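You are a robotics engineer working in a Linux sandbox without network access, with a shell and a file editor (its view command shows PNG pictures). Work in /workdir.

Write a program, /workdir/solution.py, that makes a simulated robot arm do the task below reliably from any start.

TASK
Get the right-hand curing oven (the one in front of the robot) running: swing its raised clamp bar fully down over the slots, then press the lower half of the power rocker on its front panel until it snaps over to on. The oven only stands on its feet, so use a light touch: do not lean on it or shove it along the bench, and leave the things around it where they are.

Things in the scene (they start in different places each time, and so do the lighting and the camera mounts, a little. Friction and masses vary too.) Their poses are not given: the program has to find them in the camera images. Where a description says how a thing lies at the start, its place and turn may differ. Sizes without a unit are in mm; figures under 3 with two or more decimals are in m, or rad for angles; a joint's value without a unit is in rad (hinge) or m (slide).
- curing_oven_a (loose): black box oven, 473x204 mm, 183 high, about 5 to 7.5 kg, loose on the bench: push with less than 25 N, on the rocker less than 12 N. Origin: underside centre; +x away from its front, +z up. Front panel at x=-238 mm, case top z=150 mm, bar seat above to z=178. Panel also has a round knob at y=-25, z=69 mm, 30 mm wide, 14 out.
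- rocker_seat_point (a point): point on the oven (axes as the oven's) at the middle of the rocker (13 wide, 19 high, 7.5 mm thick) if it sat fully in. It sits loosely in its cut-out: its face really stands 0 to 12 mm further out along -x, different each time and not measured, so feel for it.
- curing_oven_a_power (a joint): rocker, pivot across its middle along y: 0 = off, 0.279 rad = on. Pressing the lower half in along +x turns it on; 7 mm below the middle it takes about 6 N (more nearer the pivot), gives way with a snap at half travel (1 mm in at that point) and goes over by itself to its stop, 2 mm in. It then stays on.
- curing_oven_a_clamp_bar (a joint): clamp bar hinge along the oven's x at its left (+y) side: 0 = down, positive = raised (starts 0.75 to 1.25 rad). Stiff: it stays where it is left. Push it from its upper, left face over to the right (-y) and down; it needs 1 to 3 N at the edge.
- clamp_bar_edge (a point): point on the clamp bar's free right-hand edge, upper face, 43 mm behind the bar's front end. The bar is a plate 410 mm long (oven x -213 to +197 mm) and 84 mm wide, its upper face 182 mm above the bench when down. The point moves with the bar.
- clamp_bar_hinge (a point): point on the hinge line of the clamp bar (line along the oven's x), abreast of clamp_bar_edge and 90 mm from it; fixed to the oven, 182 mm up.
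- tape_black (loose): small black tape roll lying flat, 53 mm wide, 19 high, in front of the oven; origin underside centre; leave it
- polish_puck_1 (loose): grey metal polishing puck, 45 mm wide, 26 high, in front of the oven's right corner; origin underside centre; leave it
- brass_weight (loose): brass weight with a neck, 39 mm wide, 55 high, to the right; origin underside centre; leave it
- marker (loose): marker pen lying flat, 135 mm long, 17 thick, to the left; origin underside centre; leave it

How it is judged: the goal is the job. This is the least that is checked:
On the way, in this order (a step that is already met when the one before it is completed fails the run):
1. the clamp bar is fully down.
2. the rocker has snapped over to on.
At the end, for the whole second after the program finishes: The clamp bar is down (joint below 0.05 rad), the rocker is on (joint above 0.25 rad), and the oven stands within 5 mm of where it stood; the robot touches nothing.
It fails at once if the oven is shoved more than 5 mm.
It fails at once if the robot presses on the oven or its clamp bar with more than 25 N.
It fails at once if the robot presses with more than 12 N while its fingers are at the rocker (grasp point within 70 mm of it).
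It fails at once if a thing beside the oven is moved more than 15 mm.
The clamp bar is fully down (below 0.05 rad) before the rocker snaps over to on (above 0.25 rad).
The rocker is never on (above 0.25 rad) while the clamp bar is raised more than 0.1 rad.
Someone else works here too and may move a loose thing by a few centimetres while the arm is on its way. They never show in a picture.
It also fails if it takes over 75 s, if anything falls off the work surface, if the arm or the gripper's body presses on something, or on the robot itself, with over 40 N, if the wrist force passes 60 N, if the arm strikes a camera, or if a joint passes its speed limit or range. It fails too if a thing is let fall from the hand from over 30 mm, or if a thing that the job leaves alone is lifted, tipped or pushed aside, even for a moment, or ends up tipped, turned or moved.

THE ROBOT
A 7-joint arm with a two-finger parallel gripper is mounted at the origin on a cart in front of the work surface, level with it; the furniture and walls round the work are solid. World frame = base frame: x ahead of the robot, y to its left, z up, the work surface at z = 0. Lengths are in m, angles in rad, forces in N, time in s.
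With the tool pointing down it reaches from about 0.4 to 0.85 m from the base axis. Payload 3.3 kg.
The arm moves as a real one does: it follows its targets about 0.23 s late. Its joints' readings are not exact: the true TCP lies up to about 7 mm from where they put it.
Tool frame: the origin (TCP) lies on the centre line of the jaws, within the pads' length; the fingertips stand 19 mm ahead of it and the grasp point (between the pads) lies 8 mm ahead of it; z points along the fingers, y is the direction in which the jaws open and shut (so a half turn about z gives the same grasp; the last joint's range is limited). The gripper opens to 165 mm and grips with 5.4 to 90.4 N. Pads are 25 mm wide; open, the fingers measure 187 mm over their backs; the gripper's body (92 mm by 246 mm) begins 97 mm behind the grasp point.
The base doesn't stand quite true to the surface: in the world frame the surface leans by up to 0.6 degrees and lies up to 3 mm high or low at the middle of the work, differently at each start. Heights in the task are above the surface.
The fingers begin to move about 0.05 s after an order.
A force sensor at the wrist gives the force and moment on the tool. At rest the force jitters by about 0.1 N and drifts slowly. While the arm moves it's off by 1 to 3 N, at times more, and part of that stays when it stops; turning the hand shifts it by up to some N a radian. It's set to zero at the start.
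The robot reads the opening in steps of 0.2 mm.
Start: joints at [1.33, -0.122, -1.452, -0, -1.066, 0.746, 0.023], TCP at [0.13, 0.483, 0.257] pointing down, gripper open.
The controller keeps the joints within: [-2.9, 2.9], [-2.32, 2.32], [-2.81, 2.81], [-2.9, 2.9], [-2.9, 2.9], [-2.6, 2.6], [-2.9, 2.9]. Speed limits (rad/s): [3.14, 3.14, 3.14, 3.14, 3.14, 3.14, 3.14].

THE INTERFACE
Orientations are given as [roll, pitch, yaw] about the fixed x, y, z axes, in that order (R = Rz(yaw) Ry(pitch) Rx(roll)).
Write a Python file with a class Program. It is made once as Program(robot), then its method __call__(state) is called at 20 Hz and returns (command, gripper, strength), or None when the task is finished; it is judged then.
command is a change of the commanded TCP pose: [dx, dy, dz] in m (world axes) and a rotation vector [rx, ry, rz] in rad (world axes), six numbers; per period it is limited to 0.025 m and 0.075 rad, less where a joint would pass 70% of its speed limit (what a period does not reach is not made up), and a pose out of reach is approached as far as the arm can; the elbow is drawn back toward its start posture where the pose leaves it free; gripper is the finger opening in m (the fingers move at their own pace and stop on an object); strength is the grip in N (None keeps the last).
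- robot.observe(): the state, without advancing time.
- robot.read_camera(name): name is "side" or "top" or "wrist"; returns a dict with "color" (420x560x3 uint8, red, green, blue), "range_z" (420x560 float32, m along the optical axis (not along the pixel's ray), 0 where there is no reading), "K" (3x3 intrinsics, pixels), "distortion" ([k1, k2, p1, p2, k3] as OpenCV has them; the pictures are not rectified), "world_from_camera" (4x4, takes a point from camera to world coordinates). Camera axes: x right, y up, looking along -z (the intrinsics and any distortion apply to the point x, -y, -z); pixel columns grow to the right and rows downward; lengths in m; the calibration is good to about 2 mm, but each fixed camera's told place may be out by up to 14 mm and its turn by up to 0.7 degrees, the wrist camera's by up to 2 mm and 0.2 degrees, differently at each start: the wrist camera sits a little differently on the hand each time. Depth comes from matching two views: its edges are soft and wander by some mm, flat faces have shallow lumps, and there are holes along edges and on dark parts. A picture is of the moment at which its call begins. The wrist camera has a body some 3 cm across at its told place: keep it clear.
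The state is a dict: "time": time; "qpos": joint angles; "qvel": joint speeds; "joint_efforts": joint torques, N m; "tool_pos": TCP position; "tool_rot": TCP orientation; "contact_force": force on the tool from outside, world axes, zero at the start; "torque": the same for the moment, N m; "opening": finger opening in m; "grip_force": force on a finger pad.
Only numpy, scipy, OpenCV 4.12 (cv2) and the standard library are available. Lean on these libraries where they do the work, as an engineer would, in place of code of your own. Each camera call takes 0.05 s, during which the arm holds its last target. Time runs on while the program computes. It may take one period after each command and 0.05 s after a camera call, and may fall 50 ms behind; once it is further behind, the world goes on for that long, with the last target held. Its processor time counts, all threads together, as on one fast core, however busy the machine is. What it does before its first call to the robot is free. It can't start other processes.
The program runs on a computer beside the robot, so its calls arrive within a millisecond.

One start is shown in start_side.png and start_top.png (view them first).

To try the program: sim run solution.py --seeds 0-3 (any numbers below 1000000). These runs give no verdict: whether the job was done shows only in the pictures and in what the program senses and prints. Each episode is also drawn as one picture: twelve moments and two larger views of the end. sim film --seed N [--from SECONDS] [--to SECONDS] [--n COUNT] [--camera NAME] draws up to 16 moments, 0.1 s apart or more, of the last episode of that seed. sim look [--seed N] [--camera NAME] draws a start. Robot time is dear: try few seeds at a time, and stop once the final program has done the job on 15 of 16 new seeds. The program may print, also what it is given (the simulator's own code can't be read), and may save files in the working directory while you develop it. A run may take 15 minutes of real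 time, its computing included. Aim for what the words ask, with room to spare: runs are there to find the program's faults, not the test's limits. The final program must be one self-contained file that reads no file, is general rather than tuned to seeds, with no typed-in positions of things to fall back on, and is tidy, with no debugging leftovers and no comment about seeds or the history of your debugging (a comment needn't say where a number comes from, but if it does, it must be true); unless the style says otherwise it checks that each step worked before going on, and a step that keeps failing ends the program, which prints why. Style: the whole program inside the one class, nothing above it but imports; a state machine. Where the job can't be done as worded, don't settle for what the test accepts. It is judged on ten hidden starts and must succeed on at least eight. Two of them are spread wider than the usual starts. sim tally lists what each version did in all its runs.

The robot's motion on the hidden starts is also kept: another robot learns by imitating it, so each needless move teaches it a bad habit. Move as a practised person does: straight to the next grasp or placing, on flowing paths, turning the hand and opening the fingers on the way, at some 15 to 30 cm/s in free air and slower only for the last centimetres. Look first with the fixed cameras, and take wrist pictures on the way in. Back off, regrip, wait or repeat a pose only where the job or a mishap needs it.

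View /workdir/start_side.png

View /workdir/start_top.png

```bash
cd /workdir; ls -la; sim --help; sim run --help; sim look --help; sim film --help; nproc; python3 -V
```

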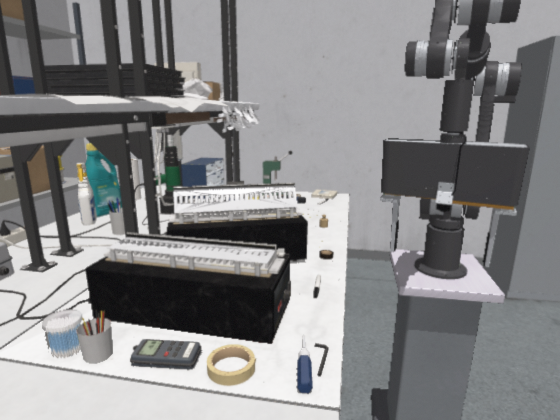

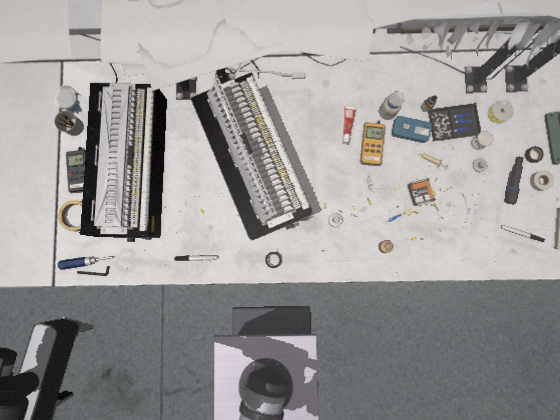

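```text
total 684
drwxr-xr-x  3 agent agent   4096 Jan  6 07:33 .
drwxr-xr-x 23 root  root    4096 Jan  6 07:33 ..
drwxr-xr-x  2 agent agent   4096 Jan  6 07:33 pics
-rw-r--r--  1 agent agent 309152 Jan  1  1970 start_side.png
-rw-r--r--  1 agent agent 375375 Jan  1  1970 start_top.png
usage: sim [-h] {run,look,film,tally} ...

positional arguments:
  {run,look,film,tally}

options:
  -h, --help            show this help message and exit
usage: sim run [-h] [--seeds SEEDS] [--film] program

positional arguments:
  program

options:
  -h, --help     show this help message and exit
  --seeds SEEDS
  --film
usage: sim look [-h] [--seed SEED] [--camera CAMERA]

options:
  -h, --help       show this help message and exit
  --seed SEED
  --camera CAMERA
usage: sim film [-h] [--seed SEED] [--from START] [--to STOP] [--n N]
                [--camera CAMERA]

options:
  -h, --help       show this help message and exit
  --seed SEED
  --from START
  --to STOP
  --n N
  --camera CAMERA
4
Python 3.13.15
```

```bash
cd /workdir; mkdir -p data; cat > cap.py <<'E'
import numpy as np, pickle, time, os
class Program:
    def __init__(s, robot):
        s.r=robot
    def __call__(s, st):
        d={n:s.r.read_camera(n) for n in ("top","side","wrist")}
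        d['st']=st
        k=len([f for f in os.listdir('data') if f.startswith('s')])
        pickle.dump(d,open(f'data/s{k}.pkl','wb'))
        print(k,st)
        if k==0:
            for n in ("top","side","wrist"):
                print(n,d[n]['K'],d[n]['distortion'],d[n]['world_from_camera'])
        return None
E
sim run cap.py --seeds 0-7; ls data pics; sim tally; python3 -c "import matplotlib; print(matplotlib.__version__)"; pip list 2>/dev/null
```

```text
seed 0: ran (1.45 s)
  peaks (forces smoothed over 0.04 s; joint_speed as a share of its limit): {'wrist_N': 0.08, 'joint_speed': 0.0}
  printed:
    3 {'time': 0.0, 'qpos': array([ 1.33030280e+00, -1.20111166e-01, -1.45448879e+00,  3.30026342e-05,
           -1.06715197e+00,  7.43820751e-01,  2.32727018e-02]), 'qvel': array([-0.00261098, -0.00043642, -0.00299133, -0.00046287,  0.00175684,
            0.00335504,  0.00042527]), 'joint_efforts': array([  0.35960374, -22.76547632,  26.5880207 ,  -1.66051228,
             2.44142854,   0.14179447,   0.02664223]), 'tool_pos': array([0.13016869, 0.4821014 , 0.25489413]), 'tool_rot': array([-3.14153729, -0.00375741, -1.83455487]), 'contact_force': array([0., 0., 0.]), 'torque': array([-0.00409371, -0.00264797, -0.0061576 ]), 'grip_force': 0.0, 'opening': 0.16516799999999998}
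seed 1: ran (1.45 s)
  peaks (forces smoothed over 0.04 s; joint_speed as a share of its limit): {'wrist_N': 0.02, 'joint_speed': 0.0}
  printed:
    2 {'time': 0.0, 'qpos': array([ 1.33195555e+00, -1.20106237e-01, -1.45204727e+00,  2.87197873e-05,
           -1.06713486e+00,  7.43856312e-01,  2.22030099e-02]), 'qvel': array([-2.13872904e-03, -4.00409872e-05,  2.80312116e-03,  2.08281534e-03,
            2.18572347e-03,  2.01338933e-03,  1.29966736e-03]), 'joint_efforts': array([-2.11163151e-01, -2.24958852e+01,  3.08918857e+01, -1.67781622e+00,
            2.51882217e+00,  1.09918602e-01,  2.63834863e-02]), 'tool_pos': array([0.12957296, 0.48313393, 0.2562209 ]), 'tool_rot': array([-3.14159081e+00, -1.33984045e-03, -1.83183330e+00]), 'contact_force': array([0., 0., 0.]), 'torque': array([ 0.00607638, -0.01390247,  0.00411319]), 'grip_force': 0.0, 'opening': 0.16516799999999998}
seed 2: ran (1.45 s)
  peaks (forces smoothed over 0.04 s; joint_speed as a share of its limit): {'wrist_N': 0.14, 'joint_speed': 0.0}
  printed:
    1 {'time': 0.0, 'qpos': array([ 1.33007969e+00, -1.20104770e-01, -1.45449748e+00,  8.17513424e-05,
           -1.06717036e+00,  7.43852858e-01,  2.32296781e-02]), 'qvel': array([ 2.71766261e-03,  1.64563621e-03,  1.04789820e-03, -2.00358324e-03,
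            1.46853595e-03,  6.57889249e-04,  9.27461773e-05]), 'joint_efforts': array([ 1.72601394e+00, -2.28198675e+01,  2.65602246e+01, -1.69187599e+00,
            2.44197642e+00,  1.51438283e-01, -4.43545311e-03]), 'tool_pos': array([0.13024886, 0.48205589, 0.2548836 ]), 'tool_rot': array([-3.1415833 , -0.00382409, -1.83472336]), 'contact_force': array([0., 0., 0.]), 'torque': array([ 0.00153031,  0.00798375, -0.00434825]), 'grip_force': 0.0, 'opening': 0.16516799999999998}
seed 3: ran (1.45 s)
  peaks (forces smoothed over 0.04 s; joint_speed as a share of its limit): {'wrist_N': 0.01, 'joint_speed': 0.0}
  printed:
    0 {'time': 0.0, 'qpos': array([ 1.33028147, -0.1201076 , -1.45204989,  0.00174918, -1.06715281,
            0.74383888,  0.02472751]), 'qvel': array([ 2.19565904e-04,  1.44069431e-03,  6.54103806e-05, -1.23218732e-03,
           -9.34125782e-05, -1.61916301e-03, -1.33015762e-04]), 'joint_efforts': array([  1.97530068, -22.73949774,  30.85583091,  -1.12780941,
             2.46769462,   0.15020941,   0.03207191]), 'tool_pos': array([0.12960544, 0.48311234, 0.25618401]), 'tool_rot': array([ 3.13992681e+00, -1.38258143e-03, -1.83562256e+00]), 'contact_force': array([0., 0., 0.]), 'torque': array([-0.00404409, -0.00562202, -0.00859705]), 'grip_force': 0.0, 'opening': 0.16516799999999998}
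    top [[461.29624155   0.         272.80488268]
     [  0.         461.29624155 204.44405732]
     [  0.           0.           1.        ]] [0.01180008 0.         0.         0.         0.        ] [[-1.21584264e-02  9.95282880e-01 -9.62505100e-02  3.99468638e-01]
     [-9.99923722e-01 -1.23111420e-02 -9.92929052e-04 -5.11973645e-02]
     [-2.17319899e-03  9.62310958e-02  9.95356646e-01  1.49705802e+00]
     [ 0.00000000e+00  0.00000000e+00  0.00000000e+00  1.00000000e+00]]
    side [[372.27802281   0.         283.7183845 ]
     [  0.         372.27802281 212.1976229 ]
     [  0.           0.           1.        ]] [-0.02891684  0.          0.          0.          0.        ] [[-0.97760408  0.07334574 -0.19725787  0.27834192]
     [-0.20985084 -0.26890897  0.94002691  1.20718854]
     [ 0.01590256  0.96036887  0.27827818  0.53755002]
     [ 0.          0.          0.          1.        ]]
    wrist [[356.38808733   0.         283.46673602]
     [  0.         356.38808733 208.2403321 ]
     [  0.           0.           1.        ]] [-0.07338948  0.          0.          0.          0.        ] [[ 0.96522134  0.25296871  0.06598944  0.1441328 ]
     [-0.26141581  0.93688491  0.23218193  0.56026436]
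     [-0.00308974 -0.24135763  0.97043132  0.44526626]
     [ 0.          0.          0.          1.        ]]
seed 4: ran (1.45 s)
  peaks (forces smoothed over 0.04 s; joint_speed as a share of its limit): {'wrist_N': 0.06, 'joint_speed': 0.0}
  printed:
    6 {'time': 0.0, 'qpos': array([ 1.33195406e+00, -1.20106708e-01, -1.45448453e+00,  3.73940533e-05,
           -1.06711430e+00,  7.43849656e-01,  2.17251249e-02]), 'qvel': array([-8.90045154e-04, -3.83058651e-04, -1.63255387e-03,  1.83382124e-04,
            1.81049484e-03, -9.16259044e-04, -3.12758622e-05]), 'joint_efforts': array([-1.46273697e-01, -2.25200548e+01,  2.65534518e+01, -1.68387696e+00,
            2.47206626e+00,  1.46094593e-01, -1.15089419e-02]), 'tool_pos': array([0.12937246, 0.48232441, 0.25489757]), 'tool_rot': array([-3.14154756, -0.00374902, -1.83135497]), 'contact_force': array([0., 0., 0.]), 'torque': array([ 0.0159683 , -0.0114691 ,  0.01714813]), 'grip_force': 0.0, 'opening': 0.16516799999999998}
seed 5: ran (1.45 s)
  peaks (forces smoothed over 0.04 s; joint_speed as a share of its limit): {'wrist_N': 0.1, 'joint_speed': 0.0}
  printed:
    4 {'time': 0.0, 'qpos': array([ 1.33017532, -0.12011362, -1.45450215,  0.00174066, -1.06714496,
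            0.74382259,  0.02325363]), 'qvel': array([-1.27692606e-03, -1.39343085e-03, -6.10612377e-05, -1.68768373e-04,
            8.30833065e-04, -2.57673143e-03, -1.45022223e-03]), 'joint_efforts': array([  0.39038755, -22.88854374,  26.59269765,  -1.22028818,
             2.41095862,   0.14928966,   0.03841075]), 'tool_pos': array([0.12945996, 0.48228007, 0.25485446]), 'tool_rot': array([ 3.13998835, -0.00380141, -1.83425704]), 'contact_force': array([0., 0., 0.]), 'torque': array([-0.0013495 ,  0.0036122 ,  0.00579039]), 'grip_force': 0.0, 'opening': 0.16516799999999998}
seed 6: ran (1.45 s)
  peaks (forces smoothed over 0.04 s; joint_speed as a share of its limit): {'wrist_N': 0.03, 'joint_speed': 0.0}
  printed:
    5 {'time': 0.0, 'qpos': array([ 1.33194673, -0.12011474, -1.45204591,  0.0017594 , -1.06714992,
            0.74385779,  0.02210875]), 'qvel': array([ 2.64661720e-04, -1.34314694e-03, -3.41450161e-04,  1.13550223e-03,
            3.67805424e-04, -8.09192719e-05,  4.20854179e-04]), 'joint_efforts': array([-1.62532252e-01, -2.25718335e+01,  3.08798408e+01, -1.21095296e+00,
            2.46248335e+00,  1.26199607e-01,  6.08705183e-03]), 'tool_pos': array([0.12879516, 0.48332462, 0.25618982]), 'tool_rot': array([ 3.13991338e+00, -1.38332469e-03, -1.83133609e+00]), 'contact_force': array([0., 0., 0.]), 'torque': array([0.00702515, 0.00255653, 0.00325831]), 'grip_force': 0.0, 'opening': 0.16516799999999998}
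seed 7: ran (1.45 s)
  peaks (forces smoothed over 0.04 s; joint_speed as a share of its limit): {'wrist_N': 0.09, 'joint_speed': 0.0}
  printed:
    7 {'time': 0.0, 'qpos': array([ 1.33025427, -0.1201034 , -1.45450451,  0.00177496, -1.06714734,
            0.74382107,  0.02337414]), 'qvel': array([ 0.00054835,  0.00098093,  0.00117882, -0.00133705,  0.00019645,
            0.0019248 , -0.00088506]), 'joint_efforts': array([  1.85582665, -22.89607989,  26.54419103,  -1.13739347,
             2.41118163,   0.12662008,   0.0287006 ]), 'tool_pos': array([0.12940614, 0.4822931 , 0.25484719]), 'tool_rot': array([ 3.13995578, -0.00381581, -1.83429045]), 'contact_force': array([0., 0., 0.]), 'torque': array([-0.00857542,  0.00574283,  0.01555769]), 'grip_force': 0.0, 'opening': 0.16516799999999998}
8 run
data:
s0.pkl
s1.pkl
s2.pkl
s3.pkl
s4.pkl
s5.pkl
s6.pkl
s7.pkl

pics:
version 1, cap.py: 8 runs, on seeds 0-7; peak wrist force 0 N, highest fall 0 mm, largest shift of a thing to be left alone 0 mm
The program as it stands hasn't run.
Traceback (most recent call last):
  File "<string>", line 1, in <module>
    import matplotlib; print(matplotlib.__version__)
    ^^^^^^^^^^^^^^^^^
ModuleNotFoundError: No module named 'matplotlib'
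```

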